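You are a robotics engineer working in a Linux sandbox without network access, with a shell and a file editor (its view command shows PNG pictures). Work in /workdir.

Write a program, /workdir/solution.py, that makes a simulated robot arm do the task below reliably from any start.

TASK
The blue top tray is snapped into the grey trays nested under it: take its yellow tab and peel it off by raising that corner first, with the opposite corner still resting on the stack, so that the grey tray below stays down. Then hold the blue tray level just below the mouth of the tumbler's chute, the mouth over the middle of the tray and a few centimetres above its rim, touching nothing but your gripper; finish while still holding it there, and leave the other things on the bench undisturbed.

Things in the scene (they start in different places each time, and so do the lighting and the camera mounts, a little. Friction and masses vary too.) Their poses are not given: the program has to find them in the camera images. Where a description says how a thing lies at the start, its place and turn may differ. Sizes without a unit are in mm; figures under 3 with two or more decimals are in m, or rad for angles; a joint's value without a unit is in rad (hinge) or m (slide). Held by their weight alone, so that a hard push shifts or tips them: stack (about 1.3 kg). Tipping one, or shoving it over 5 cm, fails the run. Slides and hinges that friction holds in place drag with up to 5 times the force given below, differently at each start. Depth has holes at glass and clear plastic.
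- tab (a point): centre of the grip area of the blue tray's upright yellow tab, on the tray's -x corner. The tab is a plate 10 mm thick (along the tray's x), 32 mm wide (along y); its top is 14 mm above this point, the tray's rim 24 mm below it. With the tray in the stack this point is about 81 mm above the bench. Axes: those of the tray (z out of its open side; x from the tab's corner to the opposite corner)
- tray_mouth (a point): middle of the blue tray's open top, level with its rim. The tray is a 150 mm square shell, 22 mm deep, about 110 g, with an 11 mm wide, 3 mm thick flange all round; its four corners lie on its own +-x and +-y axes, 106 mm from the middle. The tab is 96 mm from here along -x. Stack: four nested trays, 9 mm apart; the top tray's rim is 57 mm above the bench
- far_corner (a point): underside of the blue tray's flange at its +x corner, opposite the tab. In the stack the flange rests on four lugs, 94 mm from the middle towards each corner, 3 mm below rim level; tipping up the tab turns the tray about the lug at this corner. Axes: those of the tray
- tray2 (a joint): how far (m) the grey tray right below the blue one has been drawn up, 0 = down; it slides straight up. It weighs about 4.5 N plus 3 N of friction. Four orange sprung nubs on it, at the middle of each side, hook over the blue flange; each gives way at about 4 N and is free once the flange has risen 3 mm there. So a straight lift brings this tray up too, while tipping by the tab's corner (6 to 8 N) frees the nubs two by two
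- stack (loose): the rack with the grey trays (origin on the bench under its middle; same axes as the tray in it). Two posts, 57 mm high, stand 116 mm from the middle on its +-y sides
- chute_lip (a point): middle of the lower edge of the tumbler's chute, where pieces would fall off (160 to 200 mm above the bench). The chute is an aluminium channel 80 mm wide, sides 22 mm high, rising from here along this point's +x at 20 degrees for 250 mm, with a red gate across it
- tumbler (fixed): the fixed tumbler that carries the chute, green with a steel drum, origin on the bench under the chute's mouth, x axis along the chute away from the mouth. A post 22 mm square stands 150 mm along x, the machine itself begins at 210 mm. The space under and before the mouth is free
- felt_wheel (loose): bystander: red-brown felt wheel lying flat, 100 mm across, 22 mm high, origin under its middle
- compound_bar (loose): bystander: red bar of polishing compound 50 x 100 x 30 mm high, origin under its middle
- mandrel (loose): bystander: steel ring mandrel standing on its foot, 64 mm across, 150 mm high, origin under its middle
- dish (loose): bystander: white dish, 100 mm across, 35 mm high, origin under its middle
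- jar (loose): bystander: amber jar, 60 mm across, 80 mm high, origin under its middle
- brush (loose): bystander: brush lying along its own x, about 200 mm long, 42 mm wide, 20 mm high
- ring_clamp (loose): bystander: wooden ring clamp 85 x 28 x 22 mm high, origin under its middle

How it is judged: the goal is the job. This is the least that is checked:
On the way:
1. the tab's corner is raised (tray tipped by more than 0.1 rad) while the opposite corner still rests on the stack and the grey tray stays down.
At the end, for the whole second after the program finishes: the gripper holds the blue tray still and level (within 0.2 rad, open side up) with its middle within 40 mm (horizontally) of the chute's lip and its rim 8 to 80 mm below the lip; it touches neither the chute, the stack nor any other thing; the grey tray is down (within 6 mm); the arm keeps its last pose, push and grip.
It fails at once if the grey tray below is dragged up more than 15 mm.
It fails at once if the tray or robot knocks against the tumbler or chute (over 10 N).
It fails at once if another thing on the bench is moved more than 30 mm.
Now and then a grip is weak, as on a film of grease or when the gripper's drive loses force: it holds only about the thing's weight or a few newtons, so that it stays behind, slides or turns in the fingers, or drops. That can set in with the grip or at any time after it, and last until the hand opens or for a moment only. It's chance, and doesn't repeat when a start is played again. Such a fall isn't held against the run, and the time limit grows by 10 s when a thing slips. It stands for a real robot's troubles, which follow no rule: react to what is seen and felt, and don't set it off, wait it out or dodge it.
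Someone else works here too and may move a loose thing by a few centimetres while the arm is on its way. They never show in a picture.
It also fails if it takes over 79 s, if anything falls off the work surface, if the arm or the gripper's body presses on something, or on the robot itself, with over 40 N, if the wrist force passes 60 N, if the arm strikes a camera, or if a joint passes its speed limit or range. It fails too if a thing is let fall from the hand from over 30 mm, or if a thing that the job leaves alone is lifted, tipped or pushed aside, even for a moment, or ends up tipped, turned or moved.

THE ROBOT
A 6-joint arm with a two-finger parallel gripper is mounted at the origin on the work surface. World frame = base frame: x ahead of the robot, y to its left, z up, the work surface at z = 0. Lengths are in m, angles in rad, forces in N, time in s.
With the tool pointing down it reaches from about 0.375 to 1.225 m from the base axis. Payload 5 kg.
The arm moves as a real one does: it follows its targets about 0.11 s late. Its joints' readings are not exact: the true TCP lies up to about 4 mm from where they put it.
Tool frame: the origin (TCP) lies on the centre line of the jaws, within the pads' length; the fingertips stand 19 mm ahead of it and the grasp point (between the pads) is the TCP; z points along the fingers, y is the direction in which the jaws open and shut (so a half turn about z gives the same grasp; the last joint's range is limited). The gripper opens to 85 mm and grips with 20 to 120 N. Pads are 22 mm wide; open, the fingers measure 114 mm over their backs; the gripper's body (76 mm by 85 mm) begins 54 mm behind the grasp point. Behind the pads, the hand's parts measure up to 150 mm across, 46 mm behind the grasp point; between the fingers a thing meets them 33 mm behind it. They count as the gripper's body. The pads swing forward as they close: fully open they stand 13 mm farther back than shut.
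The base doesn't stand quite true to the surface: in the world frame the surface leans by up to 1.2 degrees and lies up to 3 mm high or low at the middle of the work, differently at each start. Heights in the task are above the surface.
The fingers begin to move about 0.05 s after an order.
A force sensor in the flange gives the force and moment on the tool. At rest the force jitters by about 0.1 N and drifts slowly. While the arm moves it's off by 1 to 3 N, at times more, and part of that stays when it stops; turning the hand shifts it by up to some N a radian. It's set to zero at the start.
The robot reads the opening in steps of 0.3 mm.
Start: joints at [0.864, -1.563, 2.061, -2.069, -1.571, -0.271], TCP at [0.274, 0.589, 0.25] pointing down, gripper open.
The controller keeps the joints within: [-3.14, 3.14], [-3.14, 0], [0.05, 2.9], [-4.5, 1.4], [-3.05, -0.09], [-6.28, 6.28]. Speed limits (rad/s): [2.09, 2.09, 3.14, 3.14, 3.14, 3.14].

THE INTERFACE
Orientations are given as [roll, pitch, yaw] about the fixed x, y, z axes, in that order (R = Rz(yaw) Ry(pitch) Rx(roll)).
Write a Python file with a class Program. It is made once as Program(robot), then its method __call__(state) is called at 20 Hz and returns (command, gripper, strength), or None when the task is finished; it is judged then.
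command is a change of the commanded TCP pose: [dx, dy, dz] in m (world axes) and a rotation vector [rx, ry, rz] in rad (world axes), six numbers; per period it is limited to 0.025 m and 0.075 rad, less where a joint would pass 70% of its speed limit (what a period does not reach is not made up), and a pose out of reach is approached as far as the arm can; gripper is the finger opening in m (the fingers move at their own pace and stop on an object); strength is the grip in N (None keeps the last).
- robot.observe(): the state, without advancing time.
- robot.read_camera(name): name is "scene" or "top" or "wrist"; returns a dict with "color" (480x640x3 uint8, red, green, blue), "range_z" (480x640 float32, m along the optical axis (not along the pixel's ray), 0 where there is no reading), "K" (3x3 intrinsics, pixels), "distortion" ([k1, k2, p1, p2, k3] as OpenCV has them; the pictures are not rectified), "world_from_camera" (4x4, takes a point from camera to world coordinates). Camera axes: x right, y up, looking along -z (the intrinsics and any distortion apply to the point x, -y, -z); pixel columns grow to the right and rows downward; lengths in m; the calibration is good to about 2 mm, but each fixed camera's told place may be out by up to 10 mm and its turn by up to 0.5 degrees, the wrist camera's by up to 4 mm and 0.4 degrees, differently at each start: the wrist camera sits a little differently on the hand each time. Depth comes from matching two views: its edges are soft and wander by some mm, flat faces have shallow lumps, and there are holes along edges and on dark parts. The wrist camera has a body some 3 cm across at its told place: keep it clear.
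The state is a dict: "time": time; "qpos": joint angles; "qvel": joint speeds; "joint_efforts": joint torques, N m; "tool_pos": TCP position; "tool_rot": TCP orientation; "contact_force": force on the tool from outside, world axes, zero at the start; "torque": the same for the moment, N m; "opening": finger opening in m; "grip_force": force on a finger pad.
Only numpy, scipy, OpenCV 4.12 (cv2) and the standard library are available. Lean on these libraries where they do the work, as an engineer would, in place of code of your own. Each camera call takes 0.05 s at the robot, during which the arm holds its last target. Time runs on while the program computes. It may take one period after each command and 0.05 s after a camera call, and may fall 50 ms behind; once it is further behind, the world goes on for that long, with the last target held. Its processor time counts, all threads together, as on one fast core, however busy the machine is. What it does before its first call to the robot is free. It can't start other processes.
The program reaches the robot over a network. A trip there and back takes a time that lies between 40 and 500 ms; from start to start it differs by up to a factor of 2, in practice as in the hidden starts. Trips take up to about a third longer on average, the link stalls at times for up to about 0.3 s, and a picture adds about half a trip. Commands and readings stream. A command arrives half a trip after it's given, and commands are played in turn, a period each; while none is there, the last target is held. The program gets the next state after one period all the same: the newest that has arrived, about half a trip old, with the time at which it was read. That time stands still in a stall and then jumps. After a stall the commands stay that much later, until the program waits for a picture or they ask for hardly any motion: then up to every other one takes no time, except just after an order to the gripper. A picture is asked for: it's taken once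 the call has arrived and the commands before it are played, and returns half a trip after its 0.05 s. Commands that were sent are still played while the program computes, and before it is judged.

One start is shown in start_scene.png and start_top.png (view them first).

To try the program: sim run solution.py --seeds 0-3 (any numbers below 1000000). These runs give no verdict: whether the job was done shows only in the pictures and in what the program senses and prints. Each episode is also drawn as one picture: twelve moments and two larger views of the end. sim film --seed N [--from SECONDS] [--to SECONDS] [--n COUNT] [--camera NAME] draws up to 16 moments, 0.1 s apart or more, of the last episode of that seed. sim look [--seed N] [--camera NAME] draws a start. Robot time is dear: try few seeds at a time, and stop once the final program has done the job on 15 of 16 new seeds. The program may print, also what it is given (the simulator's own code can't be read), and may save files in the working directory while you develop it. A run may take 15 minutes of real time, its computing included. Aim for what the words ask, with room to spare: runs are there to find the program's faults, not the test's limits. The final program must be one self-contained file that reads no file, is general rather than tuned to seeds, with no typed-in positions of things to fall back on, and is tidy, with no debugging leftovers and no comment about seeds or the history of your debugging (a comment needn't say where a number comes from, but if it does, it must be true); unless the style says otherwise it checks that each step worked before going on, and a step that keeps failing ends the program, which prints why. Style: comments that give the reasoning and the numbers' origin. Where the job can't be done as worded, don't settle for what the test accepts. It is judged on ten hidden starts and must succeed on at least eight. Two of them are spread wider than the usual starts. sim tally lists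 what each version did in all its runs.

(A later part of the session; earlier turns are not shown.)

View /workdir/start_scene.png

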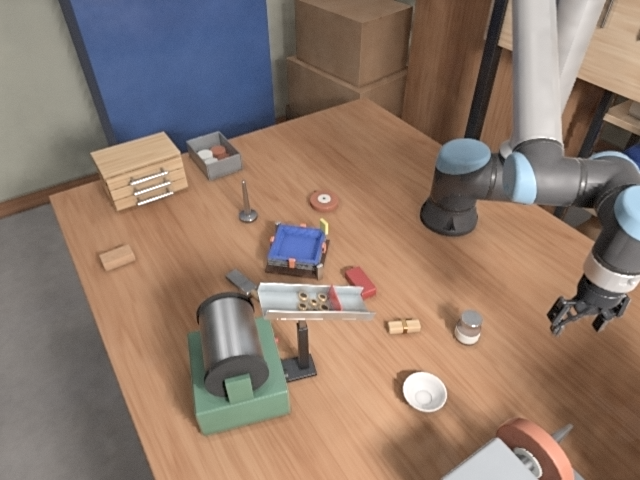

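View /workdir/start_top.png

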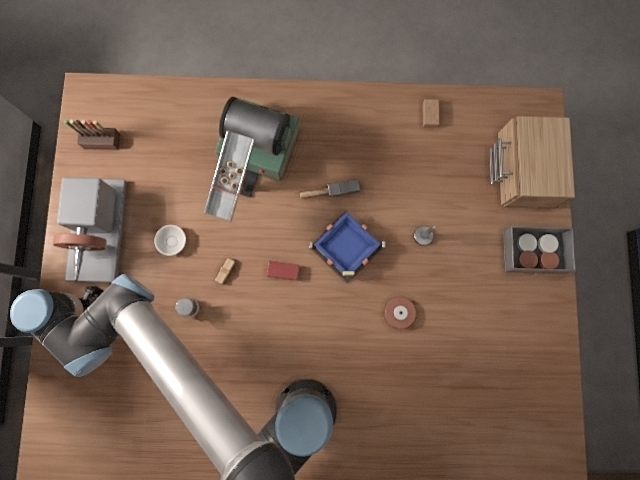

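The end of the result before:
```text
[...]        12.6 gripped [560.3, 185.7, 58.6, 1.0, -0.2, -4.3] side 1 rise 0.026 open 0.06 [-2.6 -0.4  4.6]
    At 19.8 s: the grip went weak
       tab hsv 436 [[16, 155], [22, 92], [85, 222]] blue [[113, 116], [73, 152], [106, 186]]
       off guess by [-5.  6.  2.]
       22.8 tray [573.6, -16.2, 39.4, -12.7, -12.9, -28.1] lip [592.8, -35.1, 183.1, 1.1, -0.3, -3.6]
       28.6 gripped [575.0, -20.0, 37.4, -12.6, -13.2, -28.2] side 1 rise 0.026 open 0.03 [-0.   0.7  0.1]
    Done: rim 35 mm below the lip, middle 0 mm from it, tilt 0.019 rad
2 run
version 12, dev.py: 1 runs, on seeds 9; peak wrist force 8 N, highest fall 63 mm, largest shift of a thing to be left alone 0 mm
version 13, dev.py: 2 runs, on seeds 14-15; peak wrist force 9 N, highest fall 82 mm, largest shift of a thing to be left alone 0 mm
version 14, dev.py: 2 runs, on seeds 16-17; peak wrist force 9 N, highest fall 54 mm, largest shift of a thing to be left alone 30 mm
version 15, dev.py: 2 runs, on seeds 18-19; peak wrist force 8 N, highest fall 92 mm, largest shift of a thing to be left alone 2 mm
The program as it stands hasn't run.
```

```bash
cd /workdir; python3 - <<'E'
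import cv2,glob,os,numpy as np
f=[max(glob.glob('pics/film_*_%d.png'%s),key=os.path.getmtime) for s in (16,17)]
cv2.imwrite('pics/a.png',np.hstack([cv2.imread(x) for x in f]))
E
sim film --seed 16 --from 29.5 --to 42 --n 16 --camera wrist; cp $(ls -t pics/part*_16.png | head -1) pics/b.png
```

View /workdir/pics/a.png

View /workdir/pics/b.png

```text
picture: /workdir/pics/part_3_16.png
```

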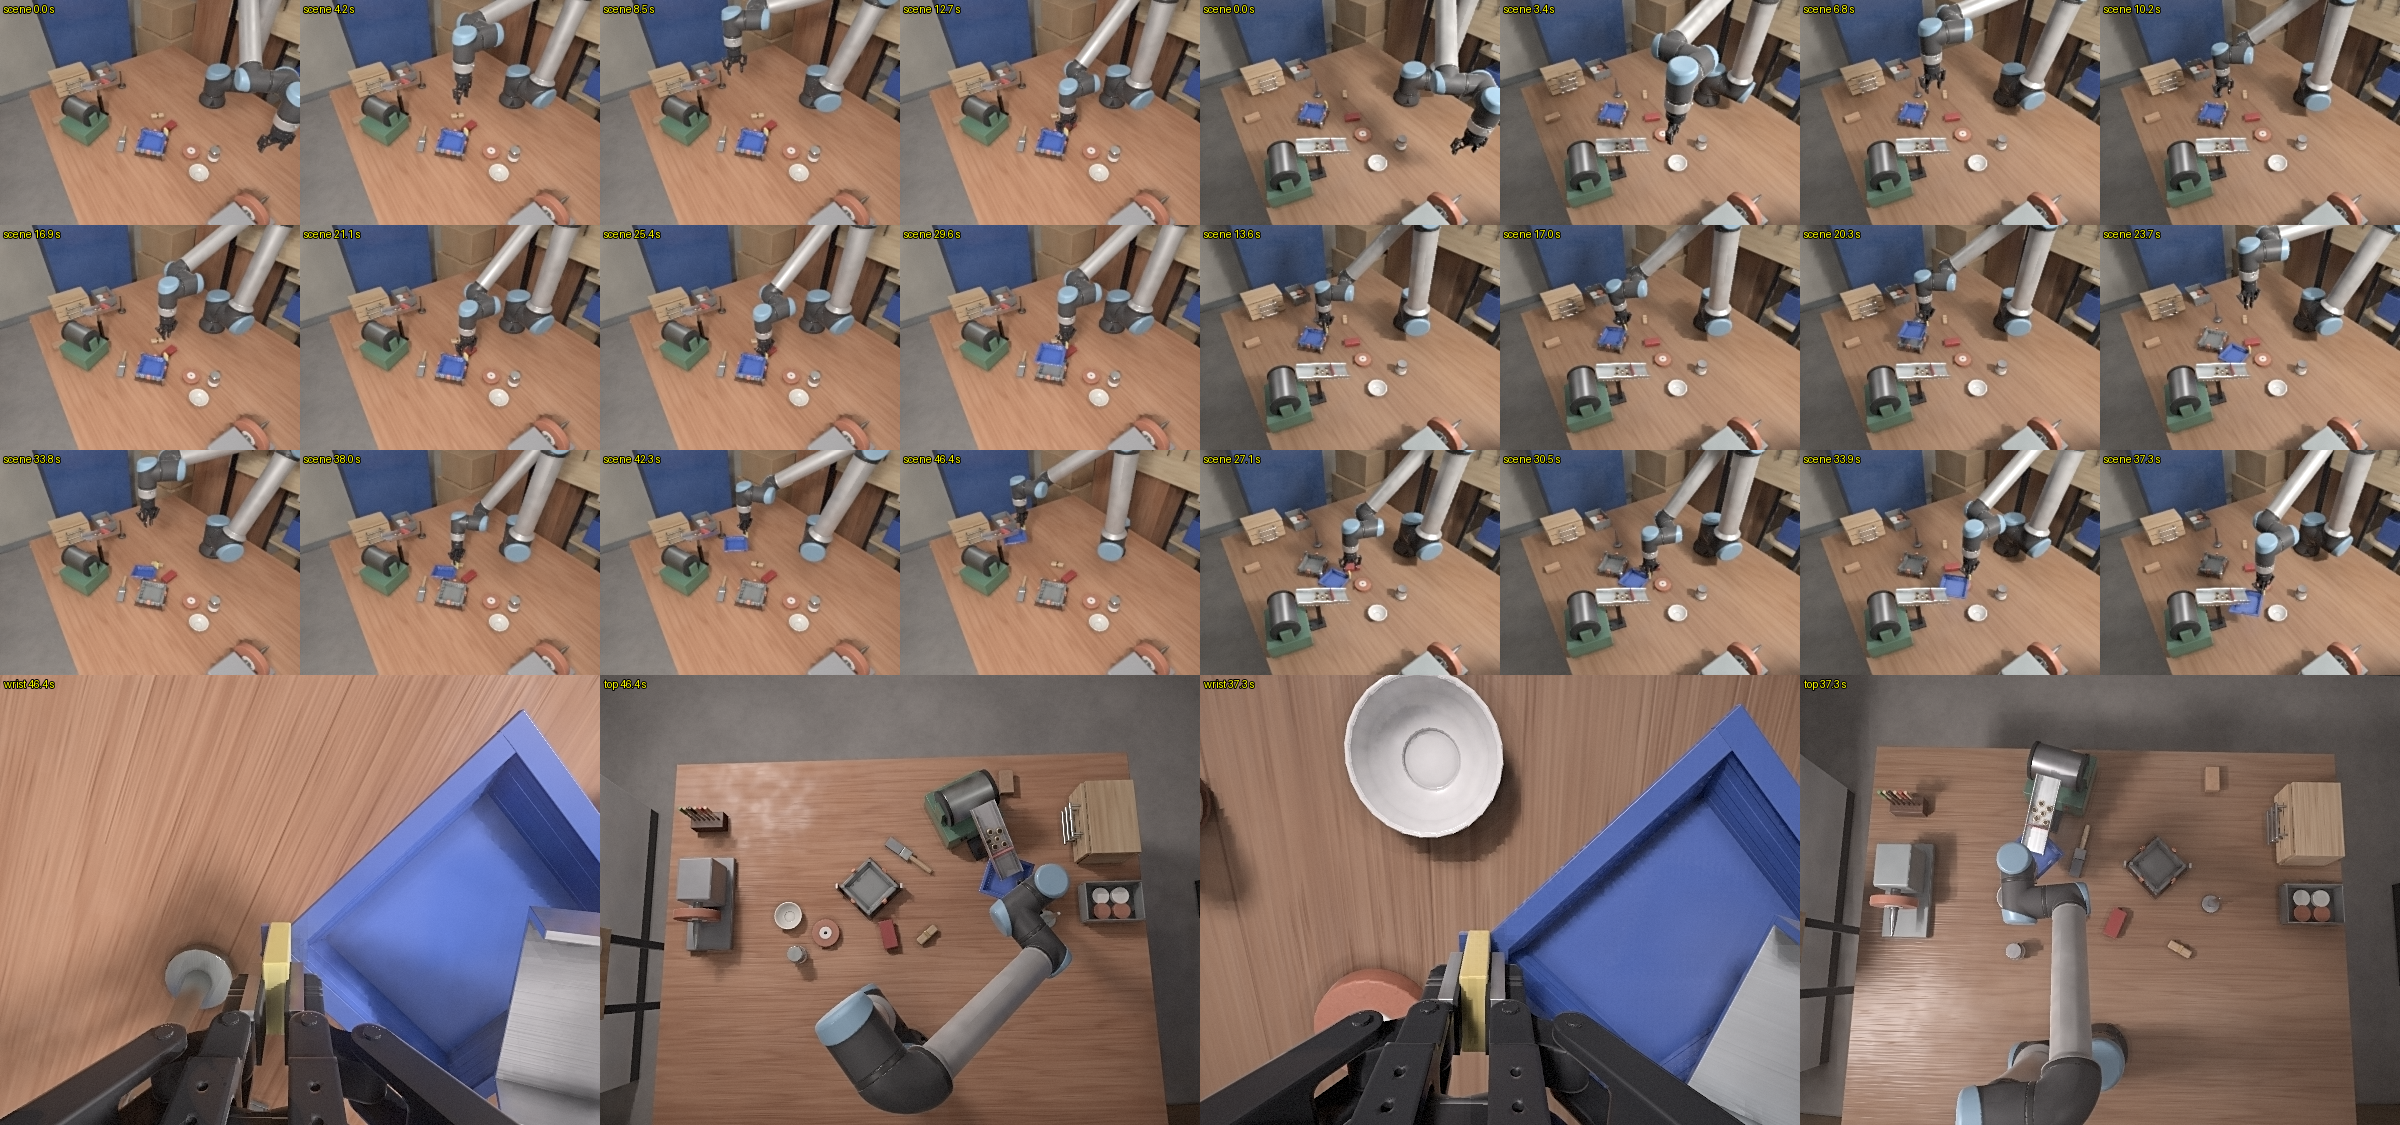

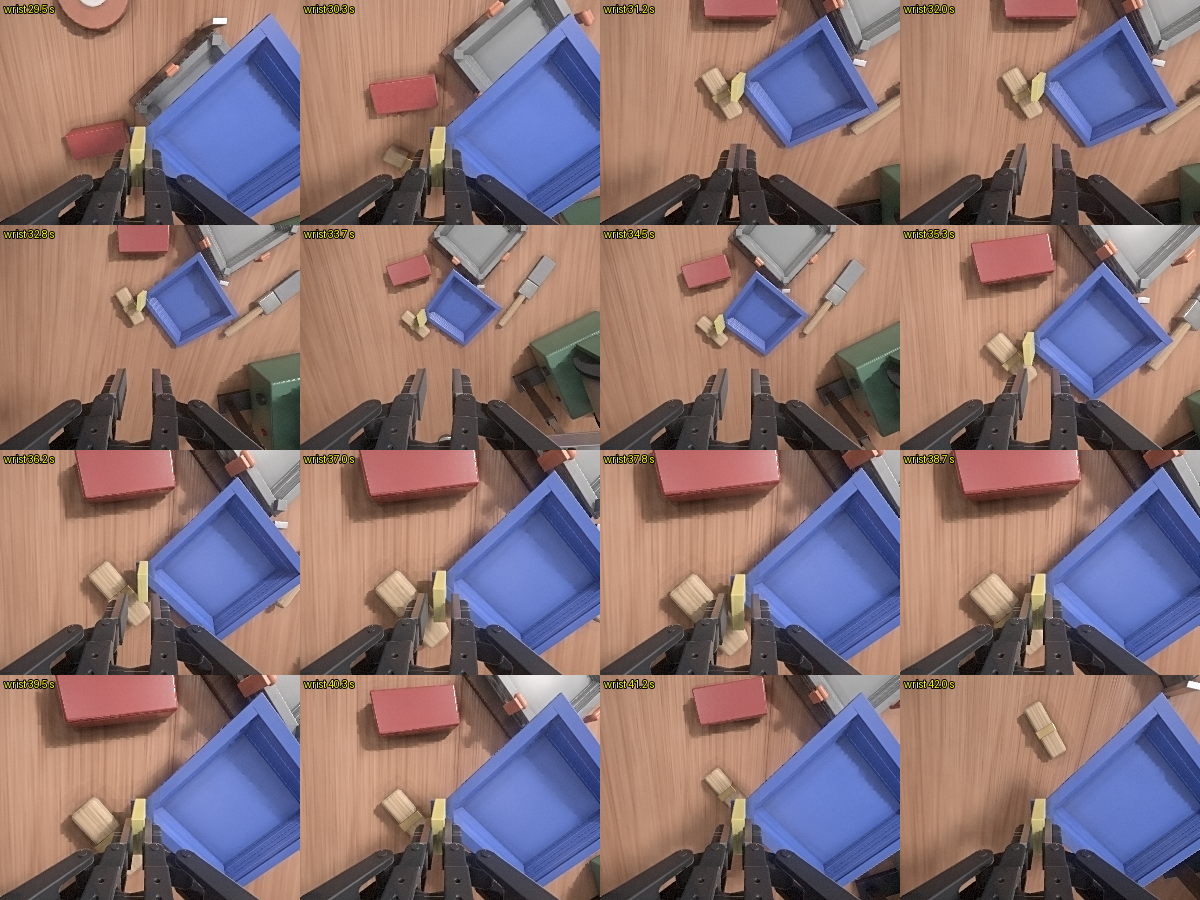

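```bash
cd /workdir; sim film --seed 16 --from 30.0 --to 31.1 --n 12 --camera top; cp $(ls -t pics/part*_16.png | head -1) pics/a.png; sim film --seed 17 --from 0 --to 36 --n 12 --camera top; cp $(ls -t pics/part*_17.png | head -1) pics/b.png; python3 -c "
import cv2,numpy as np
a=np.vstack([cv2.imread('pics/a.png'),cv2.imread('pics/b.png')]);cv2.imwrite('pics/a.png',cv2.resize(a,None,fx=1.5,fy=1.5,interpolation=cv2.INTER_CUBIC))"
```

View /workdir/pics/a.png

```text
picture: /workdir/pics/part_4_16.png
picture: /workdir/pics/part_5_17.png
```

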